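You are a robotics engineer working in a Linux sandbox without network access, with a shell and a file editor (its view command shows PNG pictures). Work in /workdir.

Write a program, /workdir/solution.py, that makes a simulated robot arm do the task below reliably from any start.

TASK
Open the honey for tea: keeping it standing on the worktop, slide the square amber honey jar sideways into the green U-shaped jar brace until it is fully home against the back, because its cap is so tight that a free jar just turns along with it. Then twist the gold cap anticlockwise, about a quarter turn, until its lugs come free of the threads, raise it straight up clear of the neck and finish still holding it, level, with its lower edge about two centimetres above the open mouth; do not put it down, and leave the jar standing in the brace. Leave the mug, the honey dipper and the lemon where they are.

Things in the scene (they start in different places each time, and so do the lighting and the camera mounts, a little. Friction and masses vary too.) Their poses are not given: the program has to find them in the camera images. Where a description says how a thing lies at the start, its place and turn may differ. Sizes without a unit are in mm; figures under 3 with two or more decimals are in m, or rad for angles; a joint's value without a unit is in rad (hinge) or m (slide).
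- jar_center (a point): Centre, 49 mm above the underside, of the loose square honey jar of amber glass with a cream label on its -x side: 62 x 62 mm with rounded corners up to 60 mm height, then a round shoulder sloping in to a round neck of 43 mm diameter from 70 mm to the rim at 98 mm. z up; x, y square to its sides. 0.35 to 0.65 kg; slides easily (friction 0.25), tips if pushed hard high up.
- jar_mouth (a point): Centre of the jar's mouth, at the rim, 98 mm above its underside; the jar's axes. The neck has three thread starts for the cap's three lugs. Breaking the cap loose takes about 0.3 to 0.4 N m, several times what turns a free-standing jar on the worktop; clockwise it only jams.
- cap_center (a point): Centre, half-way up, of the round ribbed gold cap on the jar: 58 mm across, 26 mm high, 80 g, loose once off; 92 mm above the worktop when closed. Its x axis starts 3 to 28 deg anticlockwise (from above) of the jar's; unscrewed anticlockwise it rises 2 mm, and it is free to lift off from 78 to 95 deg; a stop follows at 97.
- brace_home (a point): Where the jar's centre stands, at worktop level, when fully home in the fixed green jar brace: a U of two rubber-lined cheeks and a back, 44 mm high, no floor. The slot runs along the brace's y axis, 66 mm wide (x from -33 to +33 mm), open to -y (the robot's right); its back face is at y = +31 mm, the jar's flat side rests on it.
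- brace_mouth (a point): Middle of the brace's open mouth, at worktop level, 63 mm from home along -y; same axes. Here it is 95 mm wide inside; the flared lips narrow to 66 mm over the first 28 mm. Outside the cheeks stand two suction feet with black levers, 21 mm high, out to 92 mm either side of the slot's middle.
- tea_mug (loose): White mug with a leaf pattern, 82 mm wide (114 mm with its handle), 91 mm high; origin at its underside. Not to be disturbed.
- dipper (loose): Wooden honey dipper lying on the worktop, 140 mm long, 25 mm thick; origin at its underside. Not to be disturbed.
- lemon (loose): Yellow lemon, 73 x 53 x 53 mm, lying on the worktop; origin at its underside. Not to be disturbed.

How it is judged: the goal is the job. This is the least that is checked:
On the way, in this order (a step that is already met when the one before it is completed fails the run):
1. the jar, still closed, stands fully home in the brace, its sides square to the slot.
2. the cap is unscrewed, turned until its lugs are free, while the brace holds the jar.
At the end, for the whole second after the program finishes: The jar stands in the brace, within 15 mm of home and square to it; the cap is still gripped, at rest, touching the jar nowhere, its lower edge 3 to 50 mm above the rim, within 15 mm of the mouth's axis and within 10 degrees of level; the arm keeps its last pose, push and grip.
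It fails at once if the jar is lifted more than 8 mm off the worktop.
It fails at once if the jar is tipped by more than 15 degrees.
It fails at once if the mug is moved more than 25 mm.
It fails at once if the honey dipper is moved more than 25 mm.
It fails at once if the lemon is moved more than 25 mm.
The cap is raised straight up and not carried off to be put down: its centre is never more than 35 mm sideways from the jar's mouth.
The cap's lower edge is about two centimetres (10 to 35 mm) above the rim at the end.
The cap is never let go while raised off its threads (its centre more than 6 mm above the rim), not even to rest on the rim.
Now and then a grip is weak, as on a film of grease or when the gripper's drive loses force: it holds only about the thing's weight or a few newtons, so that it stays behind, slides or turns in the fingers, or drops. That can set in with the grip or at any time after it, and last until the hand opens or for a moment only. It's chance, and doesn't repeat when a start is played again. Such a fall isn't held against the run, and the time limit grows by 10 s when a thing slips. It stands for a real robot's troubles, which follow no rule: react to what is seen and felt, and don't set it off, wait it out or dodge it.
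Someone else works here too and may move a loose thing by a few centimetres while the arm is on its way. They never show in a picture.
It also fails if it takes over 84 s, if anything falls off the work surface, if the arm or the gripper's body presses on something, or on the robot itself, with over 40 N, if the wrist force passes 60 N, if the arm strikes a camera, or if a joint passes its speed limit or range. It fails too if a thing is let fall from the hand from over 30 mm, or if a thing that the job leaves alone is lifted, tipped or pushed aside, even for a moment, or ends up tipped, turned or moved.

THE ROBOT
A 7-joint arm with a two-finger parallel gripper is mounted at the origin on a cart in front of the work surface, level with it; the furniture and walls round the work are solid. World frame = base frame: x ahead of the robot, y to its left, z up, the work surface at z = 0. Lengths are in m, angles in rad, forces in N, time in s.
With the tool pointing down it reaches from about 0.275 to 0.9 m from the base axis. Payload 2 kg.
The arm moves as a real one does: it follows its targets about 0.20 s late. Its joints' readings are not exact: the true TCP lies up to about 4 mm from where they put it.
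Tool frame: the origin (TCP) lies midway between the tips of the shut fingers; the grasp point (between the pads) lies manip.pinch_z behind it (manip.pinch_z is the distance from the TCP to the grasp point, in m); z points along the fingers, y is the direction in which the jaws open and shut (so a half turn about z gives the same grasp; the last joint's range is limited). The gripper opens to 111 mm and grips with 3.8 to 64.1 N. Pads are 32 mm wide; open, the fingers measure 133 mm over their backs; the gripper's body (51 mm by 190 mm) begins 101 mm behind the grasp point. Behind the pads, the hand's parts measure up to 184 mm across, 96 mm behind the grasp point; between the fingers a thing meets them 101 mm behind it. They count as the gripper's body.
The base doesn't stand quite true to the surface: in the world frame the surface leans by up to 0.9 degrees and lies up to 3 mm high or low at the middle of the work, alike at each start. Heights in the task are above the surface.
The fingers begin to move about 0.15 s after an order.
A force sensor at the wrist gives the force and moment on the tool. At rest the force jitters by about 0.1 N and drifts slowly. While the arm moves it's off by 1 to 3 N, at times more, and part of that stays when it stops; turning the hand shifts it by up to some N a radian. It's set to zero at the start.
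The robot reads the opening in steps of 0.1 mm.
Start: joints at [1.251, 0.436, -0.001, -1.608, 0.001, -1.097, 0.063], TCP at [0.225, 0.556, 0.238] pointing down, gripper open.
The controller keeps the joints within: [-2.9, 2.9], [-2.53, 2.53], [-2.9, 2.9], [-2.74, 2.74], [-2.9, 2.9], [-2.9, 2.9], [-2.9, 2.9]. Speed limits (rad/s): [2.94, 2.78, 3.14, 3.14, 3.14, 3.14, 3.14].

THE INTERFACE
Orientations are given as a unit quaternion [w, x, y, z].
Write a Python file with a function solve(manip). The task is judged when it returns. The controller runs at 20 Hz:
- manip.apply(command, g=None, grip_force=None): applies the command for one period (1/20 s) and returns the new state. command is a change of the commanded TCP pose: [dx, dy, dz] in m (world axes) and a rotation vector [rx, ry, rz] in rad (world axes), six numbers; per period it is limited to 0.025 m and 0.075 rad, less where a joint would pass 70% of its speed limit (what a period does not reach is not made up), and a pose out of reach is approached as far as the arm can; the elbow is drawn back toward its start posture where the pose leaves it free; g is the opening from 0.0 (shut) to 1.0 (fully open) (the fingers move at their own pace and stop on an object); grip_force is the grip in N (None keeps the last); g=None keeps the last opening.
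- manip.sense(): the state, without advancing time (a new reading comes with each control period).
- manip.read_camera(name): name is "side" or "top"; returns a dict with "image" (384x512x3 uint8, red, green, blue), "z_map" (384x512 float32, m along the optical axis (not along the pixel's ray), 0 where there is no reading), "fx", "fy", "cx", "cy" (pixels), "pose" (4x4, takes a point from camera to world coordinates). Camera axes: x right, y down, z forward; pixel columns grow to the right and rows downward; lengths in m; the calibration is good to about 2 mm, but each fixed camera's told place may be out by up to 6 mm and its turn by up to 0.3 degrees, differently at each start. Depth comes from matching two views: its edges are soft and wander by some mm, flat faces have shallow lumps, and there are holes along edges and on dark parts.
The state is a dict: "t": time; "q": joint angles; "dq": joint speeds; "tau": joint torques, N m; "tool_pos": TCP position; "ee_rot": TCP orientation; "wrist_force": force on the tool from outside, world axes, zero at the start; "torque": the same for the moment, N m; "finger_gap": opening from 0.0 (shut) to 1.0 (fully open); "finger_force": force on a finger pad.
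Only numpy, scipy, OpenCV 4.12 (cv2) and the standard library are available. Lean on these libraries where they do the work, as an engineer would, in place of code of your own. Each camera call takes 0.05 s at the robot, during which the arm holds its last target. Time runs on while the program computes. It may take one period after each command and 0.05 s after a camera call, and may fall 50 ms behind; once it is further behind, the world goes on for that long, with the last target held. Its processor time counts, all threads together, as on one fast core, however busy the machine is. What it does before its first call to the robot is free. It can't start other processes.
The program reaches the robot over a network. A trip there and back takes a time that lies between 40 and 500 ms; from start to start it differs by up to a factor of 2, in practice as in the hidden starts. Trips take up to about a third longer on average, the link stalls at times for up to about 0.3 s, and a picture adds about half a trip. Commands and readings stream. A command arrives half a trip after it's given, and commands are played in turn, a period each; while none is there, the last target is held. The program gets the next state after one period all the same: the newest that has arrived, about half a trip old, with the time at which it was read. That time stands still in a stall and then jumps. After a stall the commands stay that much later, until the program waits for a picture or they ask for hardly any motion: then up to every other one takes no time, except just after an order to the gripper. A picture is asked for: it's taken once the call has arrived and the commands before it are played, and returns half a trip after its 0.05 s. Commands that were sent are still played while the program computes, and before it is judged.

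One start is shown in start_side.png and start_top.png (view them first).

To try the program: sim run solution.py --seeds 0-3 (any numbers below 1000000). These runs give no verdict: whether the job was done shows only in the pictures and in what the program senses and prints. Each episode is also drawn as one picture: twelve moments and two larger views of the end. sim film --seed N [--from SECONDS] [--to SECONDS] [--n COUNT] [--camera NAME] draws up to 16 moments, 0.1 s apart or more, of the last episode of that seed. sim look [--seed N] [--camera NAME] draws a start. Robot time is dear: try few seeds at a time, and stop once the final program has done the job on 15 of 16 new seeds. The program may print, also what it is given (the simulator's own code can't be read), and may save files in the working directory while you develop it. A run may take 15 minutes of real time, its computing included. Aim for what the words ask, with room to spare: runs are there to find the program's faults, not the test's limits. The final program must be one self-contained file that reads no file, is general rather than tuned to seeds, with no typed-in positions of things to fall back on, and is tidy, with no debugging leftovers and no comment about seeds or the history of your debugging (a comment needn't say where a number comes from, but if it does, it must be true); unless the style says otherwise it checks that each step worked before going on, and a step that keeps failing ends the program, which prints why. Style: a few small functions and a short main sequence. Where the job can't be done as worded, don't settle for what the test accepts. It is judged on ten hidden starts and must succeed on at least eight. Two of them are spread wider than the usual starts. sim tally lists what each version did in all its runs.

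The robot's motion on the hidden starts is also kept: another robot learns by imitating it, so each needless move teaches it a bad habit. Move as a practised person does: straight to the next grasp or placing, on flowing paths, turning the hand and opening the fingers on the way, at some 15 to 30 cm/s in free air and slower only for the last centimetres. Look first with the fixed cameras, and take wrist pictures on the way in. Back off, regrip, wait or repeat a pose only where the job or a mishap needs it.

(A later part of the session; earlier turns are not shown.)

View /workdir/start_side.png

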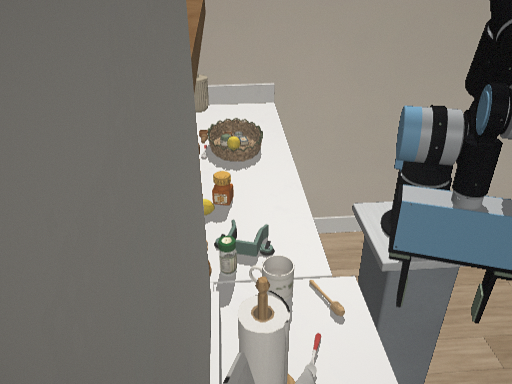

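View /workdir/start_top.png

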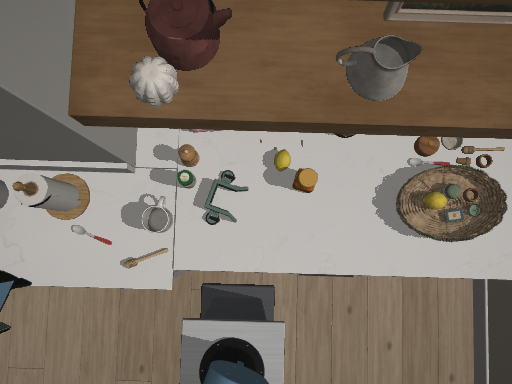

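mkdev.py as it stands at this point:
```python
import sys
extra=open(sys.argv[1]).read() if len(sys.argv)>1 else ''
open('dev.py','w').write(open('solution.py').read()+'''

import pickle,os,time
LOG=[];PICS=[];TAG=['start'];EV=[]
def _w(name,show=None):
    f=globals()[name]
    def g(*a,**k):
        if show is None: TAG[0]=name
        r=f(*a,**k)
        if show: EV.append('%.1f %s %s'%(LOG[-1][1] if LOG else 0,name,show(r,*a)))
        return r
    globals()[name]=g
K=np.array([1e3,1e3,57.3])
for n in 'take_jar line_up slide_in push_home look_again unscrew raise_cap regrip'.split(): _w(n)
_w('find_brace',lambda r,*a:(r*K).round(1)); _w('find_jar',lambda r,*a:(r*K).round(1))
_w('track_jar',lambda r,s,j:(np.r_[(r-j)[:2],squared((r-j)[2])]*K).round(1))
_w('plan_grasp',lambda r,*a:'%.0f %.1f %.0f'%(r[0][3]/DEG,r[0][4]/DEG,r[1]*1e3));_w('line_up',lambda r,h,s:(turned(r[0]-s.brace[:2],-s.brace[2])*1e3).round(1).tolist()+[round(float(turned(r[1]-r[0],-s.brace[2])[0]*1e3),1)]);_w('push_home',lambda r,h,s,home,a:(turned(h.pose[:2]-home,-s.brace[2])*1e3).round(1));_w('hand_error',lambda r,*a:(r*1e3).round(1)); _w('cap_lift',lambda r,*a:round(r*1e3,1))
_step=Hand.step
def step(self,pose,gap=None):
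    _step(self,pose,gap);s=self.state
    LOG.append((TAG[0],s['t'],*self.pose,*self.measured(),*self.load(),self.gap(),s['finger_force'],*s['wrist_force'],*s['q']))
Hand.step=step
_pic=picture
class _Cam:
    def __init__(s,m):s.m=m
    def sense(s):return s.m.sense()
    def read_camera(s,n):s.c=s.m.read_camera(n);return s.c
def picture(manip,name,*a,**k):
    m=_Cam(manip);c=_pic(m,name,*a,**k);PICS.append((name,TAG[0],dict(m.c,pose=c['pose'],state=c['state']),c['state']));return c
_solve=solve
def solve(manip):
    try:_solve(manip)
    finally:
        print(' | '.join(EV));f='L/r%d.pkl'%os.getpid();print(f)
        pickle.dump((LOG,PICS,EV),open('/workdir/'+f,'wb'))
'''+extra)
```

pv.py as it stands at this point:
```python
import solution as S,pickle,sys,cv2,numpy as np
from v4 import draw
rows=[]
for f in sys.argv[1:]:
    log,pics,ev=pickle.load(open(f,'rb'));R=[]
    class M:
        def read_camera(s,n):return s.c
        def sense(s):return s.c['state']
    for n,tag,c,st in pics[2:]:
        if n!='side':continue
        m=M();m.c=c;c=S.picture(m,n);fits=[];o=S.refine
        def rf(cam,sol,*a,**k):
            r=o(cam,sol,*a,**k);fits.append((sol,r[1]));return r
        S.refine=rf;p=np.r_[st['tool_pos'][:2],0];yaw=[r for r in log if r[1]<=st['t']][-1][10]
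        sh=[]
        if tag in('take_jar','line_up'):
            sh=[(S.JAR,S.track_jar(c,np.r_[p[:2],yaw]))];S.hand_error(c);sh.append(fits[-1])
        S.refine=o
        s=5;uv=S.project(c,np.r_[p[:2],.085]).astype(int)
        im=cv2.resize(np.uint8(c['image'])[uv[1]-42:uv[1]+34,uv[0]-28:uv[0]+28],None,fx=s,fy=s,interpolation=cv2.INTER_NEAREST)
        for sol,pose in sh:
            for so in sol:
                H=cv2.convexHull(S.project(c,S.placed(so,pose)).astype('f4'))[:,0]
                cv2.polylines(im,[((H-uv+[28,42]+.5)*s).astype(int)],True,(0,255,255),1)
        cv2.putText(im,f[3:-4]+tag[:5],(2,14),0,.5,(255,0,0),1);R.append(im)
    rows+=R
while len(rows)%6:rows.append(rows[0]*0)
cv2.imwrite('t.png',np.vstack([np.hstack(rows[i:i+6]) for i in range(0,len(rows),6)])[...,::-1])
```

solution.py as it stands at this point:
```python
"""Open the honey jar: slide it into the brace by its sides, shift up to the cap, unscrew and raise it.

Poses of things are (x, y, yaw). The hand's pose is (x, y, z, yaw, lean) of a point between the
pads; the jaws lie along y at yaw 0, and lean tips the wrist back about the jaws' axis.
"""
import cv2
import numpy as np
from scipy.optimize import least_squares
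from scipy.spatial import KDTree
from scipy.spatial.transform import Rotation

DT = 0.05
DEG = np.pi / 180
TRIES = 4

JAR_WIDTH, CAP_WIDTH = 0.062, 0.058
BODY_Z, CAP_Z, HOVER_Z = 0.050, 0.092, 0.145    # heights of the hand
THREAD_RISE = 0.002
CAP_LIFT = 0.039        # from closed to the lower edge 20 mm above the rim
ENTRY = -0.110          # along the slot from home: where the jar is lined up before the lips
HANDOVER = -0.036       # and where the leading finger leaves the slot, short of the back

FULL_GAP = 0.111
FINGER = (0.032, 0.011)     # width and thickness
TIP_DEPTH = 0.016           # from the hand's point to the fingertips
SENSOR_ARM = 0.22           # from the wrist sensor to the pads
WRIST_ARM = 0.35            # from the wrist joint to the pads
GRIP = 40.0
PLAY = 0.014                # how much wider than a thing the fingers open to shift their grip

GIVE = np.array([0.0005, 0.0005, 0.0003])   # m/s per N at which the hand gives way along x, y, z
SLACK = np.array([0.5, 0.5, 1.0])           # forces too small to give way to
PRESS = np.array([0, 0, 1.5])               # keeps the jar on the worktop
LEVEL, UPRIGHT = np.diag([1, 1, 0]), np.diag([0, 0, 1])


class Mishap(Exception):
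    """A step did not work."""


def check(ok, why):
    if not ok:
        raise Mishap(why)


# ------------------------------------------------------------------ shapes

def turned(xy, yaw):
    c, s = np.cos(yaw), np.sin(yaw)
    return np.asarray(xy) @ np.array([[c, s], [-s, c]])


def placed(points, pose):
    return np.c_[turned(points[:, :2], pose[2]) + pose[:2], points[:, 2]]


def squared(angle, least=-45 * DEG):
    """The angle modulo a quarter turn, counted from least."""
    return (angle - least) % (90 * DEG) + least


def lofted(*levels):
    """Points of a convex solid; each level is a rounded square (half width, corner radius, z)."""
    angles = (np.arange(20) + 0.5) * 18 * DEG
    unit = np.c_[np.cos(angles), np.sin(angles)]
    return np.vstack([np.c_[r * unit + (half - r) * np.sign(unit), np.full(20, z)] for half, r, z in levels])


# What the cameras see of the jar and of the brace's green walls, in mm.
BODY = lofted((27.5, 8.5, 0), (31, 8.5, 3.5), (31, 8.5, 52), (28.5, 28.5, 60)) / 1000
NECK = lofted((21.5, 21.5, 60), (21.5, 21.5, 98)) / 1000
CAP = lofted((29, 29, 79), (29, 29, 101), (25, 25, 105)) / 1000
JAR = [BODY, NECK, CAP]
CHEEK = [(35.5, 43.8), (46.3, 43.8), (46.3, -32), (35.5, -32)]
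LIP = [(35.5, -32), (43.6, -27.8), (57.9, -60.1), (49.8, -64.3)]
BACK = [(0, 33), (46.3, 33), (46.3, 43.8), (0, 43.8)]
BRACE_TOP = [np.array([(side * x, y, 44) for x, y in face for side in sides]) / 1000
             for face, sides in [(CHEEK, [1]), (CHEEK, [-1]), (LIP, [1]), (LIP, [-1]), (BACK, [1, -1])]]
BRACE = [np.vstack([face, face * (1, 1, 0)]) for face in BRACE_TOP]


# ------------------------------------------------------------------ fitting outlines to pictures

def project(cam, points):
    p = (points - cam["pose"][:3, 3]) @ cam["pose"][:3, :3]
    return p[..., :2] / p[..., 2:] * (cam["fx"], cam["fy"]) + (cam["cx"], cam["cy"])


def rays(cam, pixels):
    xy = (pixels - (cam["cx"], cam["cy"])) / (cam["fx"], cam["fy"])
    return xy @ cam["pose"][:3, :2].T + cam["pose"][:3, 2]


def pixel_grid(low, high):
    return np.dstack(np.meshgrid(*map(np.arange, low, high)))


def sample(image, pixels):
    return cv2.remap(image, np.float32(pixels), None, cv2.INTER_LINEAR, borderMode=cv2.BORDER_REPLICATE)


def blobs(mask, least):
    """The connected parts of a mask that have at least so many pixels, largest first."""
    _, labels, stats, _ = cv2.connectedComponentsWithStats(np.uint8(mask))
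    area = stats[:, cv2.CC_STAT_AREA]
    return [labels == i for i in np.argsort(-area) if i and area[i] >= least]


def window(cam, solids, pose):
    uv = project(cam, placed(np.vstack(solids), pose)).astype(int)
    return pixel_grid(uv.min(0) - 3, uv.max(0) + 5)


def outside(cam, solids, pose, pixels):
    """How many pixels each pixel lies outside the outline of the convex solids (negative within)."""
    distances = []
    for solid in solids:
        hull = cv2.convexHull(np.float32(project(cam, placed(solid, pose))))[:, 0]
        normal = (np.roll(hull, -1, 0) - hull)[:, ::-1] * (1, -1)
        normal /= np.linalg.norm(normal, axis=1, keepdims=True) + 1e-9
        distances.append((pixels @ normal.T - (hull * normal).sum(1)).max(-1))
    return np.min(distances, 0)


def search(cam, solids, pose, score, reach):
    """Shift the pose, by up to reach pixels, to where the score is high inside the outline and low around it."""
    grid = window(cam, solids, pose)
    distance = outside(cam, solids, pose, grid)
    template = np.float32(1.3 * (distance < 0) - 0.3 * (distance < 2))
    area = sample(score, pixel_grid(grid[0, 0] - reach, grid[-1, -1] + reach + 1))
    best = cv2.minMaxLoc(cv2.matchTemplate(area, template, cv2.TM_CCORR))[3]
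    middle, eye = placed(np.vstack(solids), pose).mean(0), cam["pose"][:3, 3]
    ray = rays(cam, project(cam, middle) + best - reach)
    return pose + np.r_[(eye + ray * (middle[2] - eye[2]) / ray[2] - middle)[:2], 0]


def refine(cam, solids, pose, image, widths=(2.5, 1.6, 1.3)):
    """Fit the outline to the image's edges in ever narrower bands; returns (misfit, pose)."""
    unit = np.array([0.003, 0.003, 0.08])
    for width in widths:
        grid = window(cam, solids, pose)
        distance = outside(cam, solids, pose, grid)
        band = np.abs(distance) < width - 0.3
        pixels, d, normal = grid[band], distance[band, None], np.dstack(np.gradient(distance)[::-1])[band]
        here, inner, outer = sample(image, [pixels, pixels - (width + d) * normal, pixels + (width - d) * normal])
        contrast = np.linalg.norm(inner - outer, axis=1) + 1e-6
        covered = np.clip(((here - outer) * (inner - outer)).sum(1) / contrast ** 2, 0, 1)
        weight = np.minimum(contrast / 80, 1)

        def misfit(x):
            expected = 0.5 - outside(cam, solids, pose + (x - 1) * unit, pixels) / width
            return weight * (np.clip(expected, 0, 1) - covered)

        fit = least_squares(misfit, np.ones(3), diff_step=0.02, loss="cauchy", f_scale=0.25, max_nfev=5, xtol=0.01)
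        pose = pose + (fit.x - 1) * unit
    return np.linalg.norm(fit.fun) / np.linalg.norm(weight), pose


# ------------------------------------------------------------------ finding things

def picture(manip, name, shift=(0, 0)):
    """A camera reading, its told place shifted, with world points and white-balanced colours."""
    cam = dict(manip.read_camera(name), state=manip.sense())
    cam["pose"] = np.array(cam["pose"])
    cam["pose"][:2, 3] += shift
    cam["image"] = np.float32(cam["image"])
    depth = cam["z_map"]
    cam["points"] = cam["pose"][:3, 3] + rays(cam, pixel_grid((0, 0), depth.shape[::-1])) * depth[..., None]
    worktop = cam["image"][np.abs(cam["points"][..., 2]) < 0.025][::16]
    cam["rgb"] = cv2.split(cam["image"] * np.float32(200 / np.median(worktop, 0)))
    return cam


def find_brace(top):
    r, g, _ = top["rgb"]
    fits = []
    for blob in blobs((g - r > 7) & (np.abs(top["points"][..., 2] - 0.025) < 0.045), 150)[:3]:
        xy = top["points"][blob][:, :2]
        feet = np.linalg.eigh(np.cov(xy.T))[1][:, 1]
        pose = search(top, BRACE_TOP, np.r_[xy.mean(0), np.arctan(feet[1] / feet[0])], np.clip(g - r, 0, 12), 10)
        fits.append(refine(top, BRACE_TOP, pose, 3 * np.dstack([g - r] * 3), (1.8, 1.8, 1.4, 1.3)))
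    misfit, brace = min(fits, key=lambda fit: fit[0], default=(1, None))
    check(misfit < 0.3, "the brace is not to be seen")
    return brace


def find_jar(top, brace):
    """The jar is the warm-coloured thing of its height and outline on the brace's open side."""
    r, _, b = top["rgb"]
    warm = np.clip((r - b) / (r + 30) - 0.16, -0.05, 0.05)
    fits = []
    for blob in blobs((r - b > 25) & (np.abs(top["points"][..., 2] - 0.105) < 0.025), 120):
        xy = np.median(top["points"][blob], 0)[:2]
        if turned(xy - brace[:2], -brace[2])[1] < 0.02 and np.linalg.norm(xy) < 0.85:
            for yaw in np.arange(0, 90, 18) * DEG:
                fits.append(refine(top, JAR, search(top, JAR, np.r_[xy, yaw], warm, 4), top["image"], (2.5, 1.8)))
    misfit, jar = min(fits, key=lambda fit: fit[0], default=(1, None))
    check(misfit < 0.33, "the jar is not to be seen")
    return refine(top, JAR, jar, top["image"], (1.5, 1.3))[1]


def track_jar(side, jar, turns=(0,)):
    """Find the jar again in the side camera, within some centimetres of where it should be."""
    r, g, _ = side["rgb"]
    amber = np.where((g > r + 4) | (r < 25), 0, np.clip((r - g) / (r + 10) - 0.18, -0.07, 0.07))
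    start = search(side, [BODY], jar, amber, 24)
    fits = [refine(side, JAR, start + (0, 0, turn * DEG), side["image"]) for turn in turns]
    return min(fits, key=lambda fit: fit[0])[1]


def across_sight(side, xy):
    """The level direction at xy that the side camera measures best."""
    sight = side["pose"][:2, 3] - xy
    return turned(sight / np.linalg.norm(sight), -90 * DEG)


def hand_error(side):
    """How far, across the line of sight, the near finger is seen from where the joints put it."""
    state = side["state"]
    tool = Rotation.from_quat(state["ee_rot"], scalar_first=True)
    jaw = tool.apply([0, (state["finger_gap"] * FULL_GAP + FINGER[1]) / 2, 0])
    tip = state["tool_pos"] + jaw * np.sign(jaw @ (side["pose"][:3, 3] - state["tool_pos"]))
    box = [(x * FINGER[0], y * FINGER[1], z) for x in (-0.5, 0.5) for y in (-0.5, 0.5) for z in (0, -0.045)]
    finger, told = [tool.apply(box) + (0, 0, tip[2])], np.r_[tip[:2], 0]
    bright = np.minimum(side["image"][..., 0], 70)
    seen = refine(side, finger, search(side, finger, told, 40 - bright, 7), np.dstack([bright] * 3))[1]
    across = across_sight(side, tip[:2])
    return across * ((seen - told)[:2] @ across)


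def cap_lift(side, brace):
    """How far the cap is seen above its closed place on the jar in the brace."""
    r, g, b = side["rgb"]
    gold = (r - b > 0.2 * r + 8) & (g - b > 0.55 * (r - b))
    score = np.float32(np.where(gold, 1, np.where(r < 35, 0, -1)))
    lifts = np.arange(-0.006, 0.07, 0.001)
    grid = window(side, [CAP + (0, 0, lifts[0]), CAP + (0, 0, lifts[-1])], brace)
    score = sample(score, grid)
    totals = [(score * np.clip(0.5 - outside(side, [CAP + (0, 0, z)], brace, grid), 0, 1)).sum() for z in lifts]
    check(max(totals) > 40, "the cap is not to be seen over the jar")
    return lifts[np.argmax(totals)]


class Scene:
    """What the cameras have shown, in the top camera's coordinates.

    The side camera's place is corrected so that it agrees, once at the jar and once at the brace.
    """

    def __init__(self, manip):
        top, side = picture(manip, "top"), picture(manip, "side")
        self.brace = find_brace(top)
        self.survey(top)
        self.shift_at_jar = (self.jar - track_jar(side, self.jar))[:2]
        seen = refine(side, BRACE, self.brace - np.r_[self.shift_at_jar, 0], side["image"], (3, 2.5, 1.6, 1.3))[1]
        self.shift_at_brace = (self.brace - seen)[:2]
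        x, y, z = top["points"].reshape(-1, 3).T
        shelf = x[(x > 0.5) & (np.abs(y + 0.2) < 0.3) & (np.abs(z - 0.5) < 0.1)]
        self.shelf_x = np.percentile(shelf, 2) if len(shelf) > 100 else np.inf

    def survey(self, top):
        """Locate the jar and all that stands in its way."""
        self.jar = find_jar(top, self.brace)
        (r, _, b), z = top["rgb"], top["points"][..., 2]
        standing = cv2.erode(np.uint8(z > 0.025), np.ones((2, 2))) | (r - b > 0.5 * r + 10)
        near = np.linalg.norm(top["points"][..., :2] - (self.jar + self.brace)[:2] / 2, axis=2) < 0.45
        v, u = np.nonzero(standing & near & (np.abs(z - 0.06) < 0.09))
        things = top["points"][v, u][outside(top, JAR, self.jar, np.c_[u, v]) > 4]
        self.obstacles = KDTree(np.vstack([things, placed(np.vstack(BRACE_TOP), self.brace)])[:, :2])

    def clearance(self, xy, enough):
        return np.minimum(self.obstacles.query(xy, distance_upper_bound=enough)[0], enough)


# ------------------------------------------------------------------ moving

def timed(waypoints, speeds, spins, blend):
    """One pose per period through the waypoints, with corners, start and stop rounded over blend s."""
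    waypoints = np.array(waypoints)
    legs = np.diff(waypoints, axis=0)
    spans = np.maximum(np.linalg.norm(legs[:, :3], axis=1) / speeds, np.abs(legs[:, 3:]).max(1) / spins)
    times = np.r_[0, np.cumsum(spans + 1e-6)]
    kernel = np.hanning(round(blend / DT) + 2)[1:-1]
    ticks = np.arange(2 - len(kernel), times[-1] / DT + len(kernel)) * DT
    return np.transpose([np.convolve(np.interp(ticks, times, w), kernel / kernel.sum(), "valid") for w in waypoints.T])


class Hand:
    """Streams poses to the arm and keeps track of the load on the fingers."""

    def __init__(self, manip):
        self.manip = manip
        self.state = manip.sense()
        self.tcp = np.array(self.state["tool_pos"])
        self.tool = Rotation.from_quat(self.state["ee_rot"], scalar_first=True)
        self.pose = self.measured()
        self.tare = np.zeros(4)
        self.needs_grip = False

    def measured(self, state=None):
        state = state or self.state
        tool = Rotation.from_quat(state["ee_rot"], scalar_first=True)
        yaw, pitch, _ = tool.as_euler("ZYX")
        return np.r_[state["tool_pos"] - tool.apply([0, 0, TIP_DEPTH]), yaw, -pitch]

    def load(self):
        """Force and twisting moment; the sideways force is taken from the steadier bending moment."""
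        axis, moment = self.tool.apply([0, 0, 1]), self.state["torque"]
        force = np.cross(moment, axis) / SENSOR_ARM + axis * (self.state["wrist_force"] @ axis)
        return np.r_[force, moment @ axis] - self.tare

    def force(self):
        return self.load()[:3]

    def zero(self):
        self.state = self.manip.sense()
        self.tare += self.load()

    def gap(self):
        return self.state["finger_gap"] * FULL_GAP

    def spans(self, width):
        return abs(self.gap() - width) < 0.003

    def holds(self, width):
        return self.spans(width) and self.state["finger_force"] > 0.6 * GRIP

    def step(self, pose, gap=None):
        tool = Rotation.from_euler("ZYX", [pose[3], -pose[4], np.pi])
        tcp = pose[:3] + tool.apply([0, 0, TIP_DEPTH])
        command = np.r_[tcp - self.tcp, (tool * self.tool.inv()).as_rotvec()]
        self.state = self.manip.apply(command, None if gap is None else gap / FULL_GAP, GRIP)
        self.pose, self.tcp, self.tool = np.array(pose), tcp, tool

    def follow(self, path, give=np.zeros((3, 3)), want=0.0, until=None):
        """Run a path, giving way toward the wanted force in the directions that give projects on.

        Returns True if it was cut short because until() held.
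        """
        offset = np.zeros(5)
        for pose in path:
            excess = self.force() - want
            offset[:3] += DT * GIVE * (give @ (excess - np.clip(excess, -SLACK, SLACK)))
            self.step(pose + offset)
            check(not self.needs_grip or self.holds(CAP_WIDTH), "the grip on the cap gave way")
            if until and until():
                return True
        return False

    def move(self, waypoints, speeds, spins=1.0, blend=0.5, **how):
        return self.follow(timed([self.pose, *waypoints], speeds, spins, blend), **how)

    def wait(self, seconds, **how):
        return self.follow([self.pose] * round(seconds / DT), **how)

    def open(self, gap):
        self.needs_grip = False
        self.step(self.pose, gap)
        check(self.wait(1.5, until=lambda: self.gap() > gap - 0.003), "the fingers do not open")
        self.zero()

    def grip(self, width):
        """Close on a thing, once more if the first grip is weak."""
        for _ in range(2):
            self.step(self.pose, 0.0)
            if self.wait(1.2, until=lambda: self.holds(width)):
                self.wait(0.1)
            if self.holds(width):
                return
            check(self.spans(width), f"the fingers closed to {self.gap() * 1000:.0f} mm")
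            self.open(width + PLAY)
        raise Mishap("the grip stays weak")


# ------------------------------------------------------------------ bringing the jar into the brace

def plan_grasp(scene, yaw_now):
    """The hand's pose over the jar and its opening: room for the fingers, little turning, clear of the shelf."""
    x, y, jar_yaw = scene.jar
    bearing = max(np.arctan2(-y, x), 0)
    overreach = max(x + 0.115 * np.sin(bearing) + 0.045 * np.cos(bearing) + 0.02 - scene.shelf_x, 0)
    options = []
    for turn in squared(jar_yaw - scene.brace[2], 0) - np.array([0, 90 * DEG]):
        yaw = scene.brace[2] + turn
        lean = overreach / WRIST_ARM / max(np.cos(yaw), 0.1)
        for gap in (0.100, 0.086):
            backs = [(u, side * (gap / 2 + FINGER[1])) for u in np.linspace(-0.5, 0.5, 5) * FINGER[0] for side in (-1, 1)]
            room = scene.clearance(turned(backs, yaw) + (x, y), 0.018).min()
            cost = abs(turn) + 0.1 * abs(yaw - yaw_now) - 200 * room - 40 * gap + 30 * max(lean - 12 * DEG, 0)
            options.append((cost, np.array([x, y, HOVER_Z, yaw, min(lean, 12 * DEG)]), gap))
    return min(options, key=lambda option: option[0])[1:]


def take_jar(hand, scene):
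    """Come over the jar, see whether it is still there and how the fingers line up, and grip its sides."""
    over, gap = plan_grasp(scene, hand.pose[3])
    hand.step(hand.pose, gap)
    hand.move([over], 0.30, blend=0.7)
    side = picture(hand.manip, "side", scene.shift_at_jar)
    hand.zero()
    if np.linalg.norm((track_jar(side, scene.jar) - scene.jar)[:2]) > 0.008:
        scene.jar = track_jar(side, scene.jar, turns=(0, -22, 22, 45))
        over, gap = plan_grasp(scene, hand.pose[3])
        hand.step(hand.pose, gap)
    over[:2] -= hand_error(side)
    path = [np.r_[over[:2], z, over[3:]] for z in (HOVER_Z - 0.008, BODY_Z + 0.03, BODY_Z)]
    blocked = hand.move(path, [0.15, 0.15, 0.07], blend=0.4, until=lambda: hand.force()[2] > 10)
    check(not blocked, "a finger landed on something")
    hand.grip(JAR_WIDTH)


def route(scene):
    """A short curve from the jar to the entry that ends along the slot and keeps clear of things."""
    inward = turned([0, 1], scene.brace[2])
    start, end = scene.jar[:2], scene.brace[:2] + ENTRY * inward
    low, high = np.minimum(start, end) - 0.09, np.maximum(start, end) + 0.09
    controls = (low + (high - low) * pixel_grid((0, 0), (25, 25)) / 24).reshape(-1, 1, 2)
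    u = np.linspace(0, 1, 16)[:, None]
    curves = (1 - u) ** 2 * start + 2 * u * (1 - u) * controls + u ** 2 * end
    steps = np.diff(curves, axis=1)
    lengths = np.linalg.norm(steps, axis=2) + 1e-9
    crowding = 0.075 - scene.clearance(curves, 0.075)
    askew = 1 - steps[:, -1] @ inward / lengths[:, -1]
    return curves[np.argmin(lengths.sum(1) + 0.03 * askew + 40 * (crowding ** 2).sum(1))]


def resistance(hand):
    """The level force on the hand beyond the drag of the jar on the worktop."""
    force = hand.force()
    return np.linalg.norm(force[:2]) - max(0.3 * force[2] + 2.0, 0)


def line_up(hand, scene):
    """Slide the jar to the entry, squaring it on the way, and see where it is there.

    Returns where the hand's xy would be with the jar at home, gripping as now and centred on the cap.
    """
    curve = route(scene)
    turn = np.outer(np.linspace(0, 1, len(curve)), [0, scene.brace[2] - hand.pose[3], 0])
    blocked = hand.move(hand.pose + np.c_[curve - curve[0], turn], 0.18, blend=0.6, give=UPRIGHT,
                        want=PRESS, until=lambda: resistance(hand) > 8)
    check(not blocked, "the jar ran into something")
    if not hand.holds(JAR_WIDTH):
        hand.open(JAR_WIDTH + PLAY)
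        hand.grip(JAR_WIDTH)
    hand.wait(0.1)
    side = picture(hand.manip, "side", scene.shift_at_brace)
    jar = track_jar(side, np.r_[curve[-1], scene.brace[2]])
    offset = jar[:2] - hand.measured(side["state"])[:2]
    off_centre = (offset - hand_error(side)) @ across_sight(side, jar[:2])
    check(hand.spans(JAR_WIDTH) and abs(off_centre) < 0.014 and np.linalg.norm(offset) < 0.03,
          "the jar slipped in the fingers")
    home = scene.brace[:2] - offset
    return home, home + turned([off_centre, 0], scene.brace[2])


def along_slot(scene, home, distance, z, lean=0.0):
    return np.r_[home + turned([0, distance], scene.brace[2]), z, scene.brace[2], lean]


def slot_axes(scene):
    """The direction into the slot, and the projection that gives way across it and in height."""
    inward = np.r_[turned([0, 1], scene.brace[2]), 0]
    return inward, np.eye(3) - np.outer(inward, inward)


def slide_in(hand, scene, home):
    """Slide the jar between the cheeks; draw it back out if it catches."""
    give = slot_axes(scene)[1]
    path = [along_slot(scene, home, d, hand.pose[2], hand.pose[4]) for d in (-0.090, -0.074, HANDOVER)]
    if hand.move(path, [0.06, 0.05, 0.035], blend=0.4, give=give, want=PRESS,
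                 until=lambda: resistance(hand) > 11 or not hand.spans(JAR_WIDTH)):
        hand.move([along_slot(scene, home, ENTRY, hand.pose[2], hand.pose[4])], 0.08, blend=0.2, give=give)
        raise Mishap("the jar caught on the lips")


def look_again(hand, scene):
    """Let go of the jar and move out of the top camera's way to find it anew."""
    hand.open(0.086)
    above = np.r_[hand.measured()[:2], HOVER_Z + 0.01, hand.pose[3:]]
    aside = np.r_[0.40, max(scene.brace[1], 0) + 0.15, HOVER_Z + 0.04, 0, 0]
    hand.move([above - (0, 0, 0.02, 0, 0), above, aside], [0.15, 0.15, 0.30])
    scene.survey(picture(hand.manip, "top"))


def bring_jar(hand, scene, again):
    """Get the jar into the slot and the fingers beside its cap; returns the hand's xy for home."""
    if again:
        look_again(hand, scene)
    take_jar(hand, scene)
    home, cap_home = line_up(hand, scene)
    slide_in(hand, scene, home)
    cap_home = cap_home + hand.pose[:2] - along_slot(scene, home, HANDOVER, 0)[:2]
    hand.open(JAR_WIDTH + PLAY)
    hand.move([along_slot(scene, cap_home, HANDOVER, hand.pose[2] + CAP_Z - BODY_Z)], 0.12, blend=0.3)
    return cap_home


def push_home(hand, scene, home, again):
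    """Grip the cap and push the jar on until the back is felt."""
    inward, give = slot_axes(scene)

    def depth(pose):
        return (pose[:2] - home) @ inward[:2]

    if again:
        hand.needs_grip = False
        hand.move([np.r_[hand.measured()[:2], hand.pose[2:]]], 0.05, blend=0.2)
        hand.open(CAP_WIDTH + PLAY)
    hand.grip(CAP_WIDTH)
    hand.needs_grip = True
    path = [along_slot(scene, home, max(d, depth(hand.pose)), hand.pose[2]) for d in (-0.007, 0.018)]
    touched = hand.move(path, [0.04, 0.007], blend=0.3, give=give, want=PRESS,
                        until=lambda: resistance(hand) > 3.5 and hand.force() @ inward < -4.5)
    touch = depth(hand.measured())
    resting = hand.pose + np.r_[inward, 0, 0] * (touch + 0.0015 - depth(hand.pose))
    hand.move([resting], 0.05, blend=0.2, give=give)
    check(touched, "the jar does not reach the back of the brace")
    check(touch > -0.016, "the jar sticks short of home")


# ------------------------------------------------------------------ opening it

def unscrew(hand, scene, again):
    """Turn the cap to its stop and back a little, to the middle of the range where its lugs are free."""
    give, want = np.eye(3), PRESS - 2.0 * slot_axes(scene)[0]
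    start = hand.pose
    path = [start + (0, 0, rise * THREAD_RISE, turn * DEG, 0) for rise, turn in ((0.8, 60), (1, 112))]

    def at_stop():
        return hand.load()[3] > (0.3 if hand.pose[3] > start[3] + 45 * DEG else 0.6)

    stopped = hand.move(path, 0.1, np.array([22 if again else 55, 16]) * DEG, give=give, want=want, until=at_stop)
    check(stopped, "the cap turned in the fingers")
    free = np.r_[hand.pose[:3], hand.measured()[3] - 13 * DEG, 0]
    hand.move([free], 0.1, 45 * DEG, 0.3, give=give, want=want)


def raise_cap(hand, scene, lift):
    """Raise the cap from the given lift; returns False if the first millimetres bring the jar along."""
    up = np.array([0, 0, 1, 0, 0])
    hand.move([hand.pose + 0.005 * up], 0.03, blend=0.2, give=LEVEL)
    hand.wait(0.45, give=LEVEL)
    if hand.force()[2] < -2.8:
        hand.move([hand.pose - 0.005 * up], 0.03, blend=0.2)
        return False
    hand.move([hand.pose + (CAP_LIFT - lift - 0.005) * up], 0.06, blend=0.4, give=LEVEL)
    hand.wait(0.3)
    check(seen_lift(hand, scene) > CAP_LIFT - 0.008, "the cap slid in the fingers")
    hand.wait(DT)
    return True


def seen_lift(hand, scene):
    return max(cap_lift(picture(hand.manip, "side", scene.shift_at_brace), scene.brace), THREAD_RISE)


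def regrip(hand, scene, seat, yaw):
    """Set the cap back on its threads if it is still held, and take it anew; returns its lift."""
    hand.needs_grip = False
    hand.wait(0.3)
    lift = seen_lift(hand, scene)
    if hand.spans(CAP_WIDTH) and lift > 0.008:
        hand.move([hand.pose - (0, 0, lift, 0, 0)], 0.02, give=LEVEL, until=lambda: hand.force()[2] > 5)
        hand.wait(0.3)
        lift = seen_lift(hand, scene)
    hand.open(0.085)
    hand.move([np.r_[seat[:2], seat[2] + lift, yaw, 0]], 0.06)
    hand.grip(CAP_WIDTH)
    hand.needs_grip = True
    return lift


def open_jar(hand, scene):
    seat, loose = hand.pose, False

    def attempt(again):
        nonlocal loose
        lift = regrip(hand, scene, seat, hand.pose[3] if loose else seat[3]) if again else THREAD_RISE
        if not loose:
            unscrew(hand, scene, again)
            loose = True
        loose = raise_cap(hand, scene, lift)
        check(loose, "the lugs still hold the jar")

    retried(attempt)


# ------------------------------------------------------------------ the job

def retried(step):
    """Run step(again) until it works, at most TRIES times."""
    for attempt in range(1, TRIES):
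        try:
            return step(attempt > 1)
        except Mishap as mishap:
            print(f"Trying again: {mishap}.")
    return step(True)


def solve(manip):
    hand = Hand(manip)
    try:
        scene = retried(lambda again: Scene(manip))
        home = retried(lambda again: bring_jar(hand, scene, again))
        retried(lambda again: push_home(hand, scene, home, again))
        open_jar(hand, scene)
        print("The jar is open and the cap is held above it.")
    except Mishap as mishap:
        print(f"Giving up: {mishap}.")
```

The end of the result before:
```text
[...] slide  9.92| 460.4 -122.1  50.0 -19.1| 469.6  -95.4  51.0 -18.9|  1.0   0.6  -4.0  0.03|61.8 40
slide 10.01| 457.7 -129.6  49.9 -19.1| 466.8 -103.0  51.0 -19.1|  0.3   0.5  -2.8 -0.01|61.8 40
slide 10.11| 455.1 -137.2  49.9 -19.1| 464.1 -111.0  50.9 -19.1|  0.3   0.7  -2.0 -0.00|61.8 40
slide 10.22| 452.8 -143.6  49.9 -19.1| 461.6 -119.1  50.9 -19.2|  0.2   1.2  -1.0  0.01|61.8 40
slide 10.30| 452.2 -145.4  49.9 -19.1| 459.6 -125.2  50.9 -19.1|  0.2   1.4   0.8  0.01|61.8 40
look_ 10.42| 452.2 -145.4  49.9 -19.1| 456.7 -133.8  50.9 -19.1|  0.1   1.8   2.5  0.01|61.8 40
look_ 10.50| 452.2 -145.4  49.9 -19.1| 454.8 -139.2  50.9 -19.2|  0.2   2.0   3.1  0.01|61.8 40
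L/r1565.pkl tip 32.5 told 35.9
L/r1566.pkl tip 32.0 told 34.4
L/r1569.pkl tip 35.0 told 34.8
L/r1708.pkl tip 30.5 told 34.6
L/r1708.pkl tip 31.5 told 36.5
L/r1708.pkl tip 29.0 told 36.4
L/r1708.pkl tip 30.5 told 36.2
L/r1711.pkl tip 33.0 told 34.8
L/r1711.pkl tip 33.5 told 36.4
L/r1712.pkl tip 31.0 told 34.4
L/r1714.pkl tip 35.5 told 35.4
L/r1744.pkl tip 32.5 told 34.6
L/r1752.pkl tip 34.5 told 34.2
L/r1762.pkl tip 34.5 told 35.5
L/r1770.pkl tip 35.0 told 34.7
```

```bash
cd /workdir; python - <<'E'
exec(open('ed.py').read())
rep("BODY_Z, CAP_Z, HOVER_Z = 0.050, 0.092, 0.145    # heights of the hand\n","""HOVER_Z, CAP_Z, BODY_Z = 0.145, 0.092, 0.050    # heights of the hand
PUSH_Z = 0.069          # fingertips above the brace's walls but still against the glass
""")
rep("PLAY = 0.014 ","PLAY = 0.010 ")
between('def search','def refine','''def search(cam, pose, reach, *cues):
    """Shift the pose, by up to reach pixels, to where each cue's score is high inside its solids and low around."""
    total = 0
    for solids, score in cues:
        grid = window(cam, solids, pose)
        distance = outside(cam, solids, pose, grid)
        template = np.float32(1.3 * (distance < 0) - 0.3 * (distance < 2))
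        area = sample(np.float32(score), pixel_grid(grid[0, 0] - reach, grid[-1, -1] + reach + 1))
        total = total + cv2.matchTemplate(area, template, cv2.TM_CCORR)
    middle, eye = placed(np.vstack(solids), pose).mean(0), cam["pose"][:3, 3]
    ray = rays(cam, project(cam, middle) + cv2.minMaxLoc(total)[3] - reach)
    return pose + np.r_[(eye + ray * (middle[2] - eye[2]) / ray[2] - middle)[:2], 0]


''')
rep('''widths=(2.5, 1.6, 1.3)):''','''widths=(2.5, 1.6, 1.3), turning=True):''')
rep("unit = np.array([0.003, 0.003, 0.08])","unit = np.diag([0.003, 0.003, 0.08])[:3 if turning else 2]")
rep("(x - 1) * unit","(x - 1) @ unit");rep("(fit.x - 1) * unit","(fit.x - 1) @ unit")
rep('''least_squares(misfit, np.ones(3), diff_step=0.02, loss="cauchy", f_scale=0.25, max_nfev=5, xtol=0.01)''','''least_squares(misfit, np.ones(len(unit)), diff_step=0.02, loss="cauchy", f_scale=0.25,
                            max_nfev=5, xtol=0.01)''')
between('def picture','def find_brace','''def picture(manip, name, shift=(0, 0), focus=None):
    """A camera reading, its told place shifted, with world points and white-balanced colours.

    Glare is taken off around the thing at focus, whose darkest parts count as black.
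    """
    cam = dict(manip.read_camera(name), state=manip.sense())
    cam["pose"] = np.array(cam["pose"])
    cam["pose"][:2, 3] += shift
    cam["image"] = np.float32(cam["image"])
    depth = cam["z_map"]
    cam["points"] = cam["pose"][:3, 3] + rays(cam, pixel_grid((0, 0), depth.shape[::-1])) * depth[..., None]
    rgb = cam["image"] / np.median(cam["image"][np.abs(cam["points"][..., 2]) < 0.025][::16], 0)
    if focus is not None:
        middle = project(cam, np.r_[focus[:2], CAP_Z]).astype(int)
        black = np.percentile(sample(rgb, pixel_grid(middle - 30, middle + 30)).min(2), 1)
        rgb = np.maximum(rgb - black, 0) / (1 - black)
    cam["rgb"] = cv2.split(np.float32(200 * rgb))
    return cam


''')
rep("search(top, BRACE_TOP, np.r_[xy.mean(0), np.arctan(feet[1] / feet[0])], np.clip(g - r, 0, 12), 10)","search(top, np.r_[xy.mean(0), np.arctan(feet[1] / feet[0])], 10, (BRACE_TOP, np.clip(g - r, 0, 12)))")
rep('''                fits.append(refine(top, JAR, search(top, JAR, np.r_[xy, yaw], warm, 4), top["image"], (2.5, 1.8)))''','''                pose = search(top, np.r_[xy, yaw], 4, (JAR, warm))
                fits.append(refine(top, JAR, pose, top["image"], (2.5, 1.8)))''')
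between('def track_jar','def across_sight','''def colour_score(side, mask):
    """1 on the mask, 0 where the black hand or the green brace may hide it, -1 elsewhere."""
    r, g, _ = side["rgb"]
    return np.float32(np.where((r < 25) | (g > r + 4), 0, np.where(mask, 1, -1)))


def gold(side):
    r, g, b = side["rgb"]
    return colour_score(side, (r - b > 0.42 * r) & (g - b > 0.55 * (r - b)))


def amber(side):
    """The jar's glass, with the hole that the label makes closed."""
    r, g, _ = side["rgb"]
    glass = np.uint8(r - g > 0.28 * r + 5)
    return colour_score(side, cv2.morphologyEx(glass, cv2.MORPH_CLOSE, np.ones((1, 19))))


def track_jar(side, jar, reach, turns=()):
    """Find the jar in the side camera near the given pose; its yaw is fitted only if turns to try are given."""
    start = search(side, jar, reach, ([CAP], gold(side)), ([BODY], amber(side)))
    fits = [refine(side, JAR, start + (0, 0, turn * DEG), side["image"], turning=bool(turns)) for turn in turns or [0]]
    misfit, pose = min(fits, key=lambda fit: fit[0])
    check(misfit < 0.4, "the side camera does not show the jar")
    return pose


''')
rep('''    bright = np.minimum(side["image"][..., 0], 70)
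    seen = refine(side, finger, search(side, finger, told, 40 - bright, 7), np.dstack([bright] * 3))[1]
''','''    dark = np.maximum(35 - side["rgb"][0], -25)
    seen = refine(side, finger, search(side, told, 8, (finger, dark)), np.dstack([dark] * 3), turning=False)[1]
''')
between('''    r, g, b = side["rgb"]
    gold =''','''    lifts =''','')
rep("score = sample(score, grid)","score = sample(gold(side), grid)")
rep('''        top, side = picture(manip, "top"), picture(manip, "side")
        self.brace = find_brace(top)
        self.survey(top)
        self.shift_at_jar = (self.jar - track_jar(side, self.jar))[:2]
        seen = refine(side, BRACE, self.brace - np.r_[self.shift_at_jar, 0], side["image"], (3, 2.5, 1.6, 1.3))[1]
        self.shift_at_brace = (self.brace - seen)[:2]
''','''        top = picture(manip, "top")
        self.brace = find_brace(top)
        self.survey(top)
        side = picture(manip, "side", focus=self.jar)
        self.shift_at_jar = (self.jar - track_jar(side, self.jar, 10))[:2]
        guess = self.brace - np.r_[self.shift_at_jar, 0]
        seen = refine(side, BRACE, guess, side["image"], (3, 2.5, 1.6, 1.3), turning=False)[1]
        self.shift_at_brace = (self.brace - seen)[:2]
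''')
rep('''scene.shift_at_jar)
    hand.zero()
    if np.linalg.norm((track_jar(side, scene.jar) - scene.jar)[:2]) > 0.008:
        scene.jar = track_jar(side, scene.jar, turns=(0, -22, 22, 45))
''','''scene.shift_at_jar, scene.jar)
    hand.zero()
    if np.linalg.norm(track_jar(side, scene.jar, 24) - scene.jar) > 0.008:
        scene.jar = track_jar(side, scene.jar, 24, turns=(0, -22, 22, 45))
''')
rep('''    blocked = hand.move(path, [0.15, 0.15, 0.07], blend=0.4, until=lambda: hand.force()[2] > 10)
    check(not blocked, "a finger landed on something")
''','''    if hand.move(path, [0.15, 0.13, 0.06], blend=0.4, until=lambda: hand.force()[2] > 6):
        hand.move([over], 0.25, blend=0.1)
        raise Mishap("a finger landed on something")
''')
rep('''scene.shift_at_brace)
    jar = track_jar(side, np.r_[curve[-1], scene.brace[2]])''','''scene.shift_at_brace, curve[-1])
    jar = track_jar(side, np.r_[curve[-1], scene.brace[2]], 10)''')
rep('''    Returns where the hand's xy would be with the jar at home, gripping as now and centred on the cap.
''','''    Returns the hand's xy that would put the jar at home, and how far across the slot the jar is off centre.
''')
rep('''    home = scene.brace[:2] - offset
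    return home, home + turned([off_centre, 0], scene.brace[2])
''','''    return scene.brace[:2] - offset, off_centre
''')
between('def along_slot','def slot_axes','''def along_slot(scene, home, distance, z, lean=0.0):
    return np.r_[home + turned([0, distance], scene.brace[2]), z, scene.brace[2], lean]


''')
between('def slide_in','def look_again','''def slide_in(hand, scene, home):
    """Slide the jar between the cheeks; if a corner catches, ease back and away from that cheek."""
    give, (z, _, lean) = slot_axes(scene)[1], hand.pose[2:]
    for _ in range(TRIES):
        path = [along_slot(scene, home, distance, z, lean) for distance in (-0.085, -0.068, HANDOVER)]
        if not hand.move(path, [0.06, 0.06, 0.026], blend=0.4, give=give, want=PRESS,
                         until=lambda: resistance(hand) > 14 or not hand.spans(JAR_WIDTH)):
            return
        print("The jar catches; easing back.")
        home = home - turned([0.002 * np.sign(hand.load()[3]), 0], scene.brace[2])
        hand.move([along_slot(scene, home, -0.085, z, lean)], 0.08, blend=0.15, give=give)
        hand.wait(0.3)
        if not hand.holds(JAR_WIDTH):
            break
    hand.move([along_slot(scene, home, ENTRY, z, lean)], 0.08)
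    raise Mishap("the jar does not go into the slot")


''')
between('def bring_jar','\n\n# ------------------------------------------------------------------ opening','''def bring_jar(hand, scene, again):
    """Get the jar into the slot; returns the xy of the hand centred on the jar once that is home."""
    if again:
        look_again(hand, scene)
    take_jar(hand, scene)
    home, off_centre = line_up(hand, scene)
    slide_in(hand, scene, home)
    return hand.pose[:2] + turned([off_centre, -HANDOVER], scene.brace[2])


def push_home(hand, scene, home, again):
    """Raise the open fingers over the brace and push with the rear one until the back is felt.

    Returns the hand's pose at the cap.
    """
    inward = slot_axes(scene)[0]
    hand.open(JAR_WIDTH + PLAY)
    start = (hand.pose[:2] - home) @ inward[:2]
    marks = (start, max(start, PLAY / 2 - 0.007), PLAY / 2 + 0.018)
    path = [along_slot(scene, home, distance, PUSH_Z) for distance in marks]
    touched = hand.move(path, [0.09, 0.045, 0.007], blend=0.3, until=lambda: hand.force() @ inward < -5)
    touch = (hand.measured()[:2] - home) @ inward[:2] - PLAY / 2
    if not touched or touch < -0.016:
        hand.move([along_slot(scene, home, touch - 0.004, PUSH_Z)], 0.06, blend=0.2)
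        raise Mishap("the jar sticks short of home" if touched else "the back of the brace is not felt")
    seat = along_slot(scene, home, touch, CAP_Z)
    hand.move([along_slot(scene, home, touch, PUSH_Z + 0.002), seat], [0.06, 0.09], blend=0.3)
    return seat
''')
rep("rise, turn in ((0.8, 60), (1, 112))","rise, turn in ((0.8, 54), (1, 108))")
rep("- 13 * DEG","- 11 * DEG")
rep("start[3] + 45 * DEG","start[3] + 40 * DEG")
rep('''picture(hand.manip, "side", scene.shift_at_brace), scene.brace)''','''picture(hand.manip, "side", scene.shift_at_brace, scene.brace), scene.brace)''')
between('def regrip','\n\n# ------------------------------------------------------------------ the job','''def let_go(hand, scene, seat, yaw):
    """Set the cap back on its threads if it is still held, and open the fingers beside it; returns its lift."""
    hand.needs_grip = False
    hand.wait(0.3)
    lift = seen_lift(hand, scene)
    if hand.spans(CAP_WIDTH) and lift > 0.008:
        hand.move([hand.pose - (0, 0, lift, 0, 0)], 0.02, give=LEVEL, until=lambda: hand.force()[2] > 5)
        hand.wait(0.3)
        lift = seen_lift(hand, scene)
    hand.open(0.085)
    hand.move([np.r_[seat[:2], seat[2] + lift, yaw, 0]], 0.06)
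    return lift


def open_jar(hand, scene, seat):
    loose = False

    def attempt(again):
        nonlocal loose
        lift = let_go(hand, scene, seat, hand.pose[3] if loose else seat[3]) if again else THREAD_RISE
        hand.grip(CAP_WIDTH)
        hand.needs_grip = True
        if not loose:
            unscrew(hand, scene, again)
            loose = True
        loose = raise_cap(hand, scene, lift)
        check(loose, "the lugs still hold the jar")

    retried(attempt)
''')
rep('''        retried(lambda again: push_home(hand, scene, home, again))
        open_jar(hand, scene)''','''        seat = retried(lambda again: push_home(hand, scene, home))
        open_jar(hand, scene, seat)''')
rep("def push_home(hand, scene, home, again):","def push_home(hand, scene, home):")
save()
m=open('mkdev.py').read()
m=m.replace("lambda r,s,j:","lambda r,s,j,*a:").replace("regrip","let_go").replace("[round(float(turned(r[1]-r[0],-s.brace[2])[0]*1e3),1)]","[round(float(r[1]*1e3),1)]").replace("lambda r,h,s,home,a:(turned(h.pose[:2]","lambda r,h,s,home:(turned(r[:2]")
open('mkdev.py','w').write(m)
p=open('pv.py').read()
p=p.replace("c=S.picture(m,n);","c=S.picture(m,n,focus=st['tool_pos']);").replace("np.r_[p[:2],yaw])","np.r_[p[:2],yaw],24)").replace("def rf(cam,sol,*a,**k):\n            r=o(cam,sol,*a,**k);fits.append((sol,r[1]));return r","def rf(cam,sol,*a,**k):\n            r=o(cam,sol,*a,**k);fits.append((sol,r[1]));print('%.2f'%r[0],end=' ');return r")
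p=p.replace("        S.refine=o\n","        else:\n            b=np.array(eval(ev[0].split('brace')[1].replace('[','').replace(']','').strip().replace('  ',' ').replace('  ',' ').replace(' ',',')))/[1e3,1e3,57.3];l=S.cap_lift(c,b);sh=[([S.CAP+(0,0,l)],b)];print('L%.0f'%(l*1e3),end=' ')\n        S.refine=o\n").replace("s=5;","s=4;").replace("%6","%8").replace("i+6","i+8").replace("len(rows),6","len(rows),8")
open('pv.py','w').write(p)
E
python pv.py L/r17*.pkl
```

View /workdir/t.png

```text
0.15 0.19 0.26 0.27 0.17 0.15 0.16 0.16 0.17 0.16 0.23 0.27 0.18 0.19 0.26 0.25 0.15 0.17 0.16 0.19 0.17 0.25 0.21 0.22 L40 L42 L41 L41 0.18 0.30 0.14 0.15 L42 0.20 0.28 0.20 0.20 L41 0.21 0.36 0.21 0.21 L40 0.19 0.17 0.18 0.35 0.17 0.18 0.15 0.24 0.16 0.19 L42 0.15 0.24 0.18 0.24 L41
```

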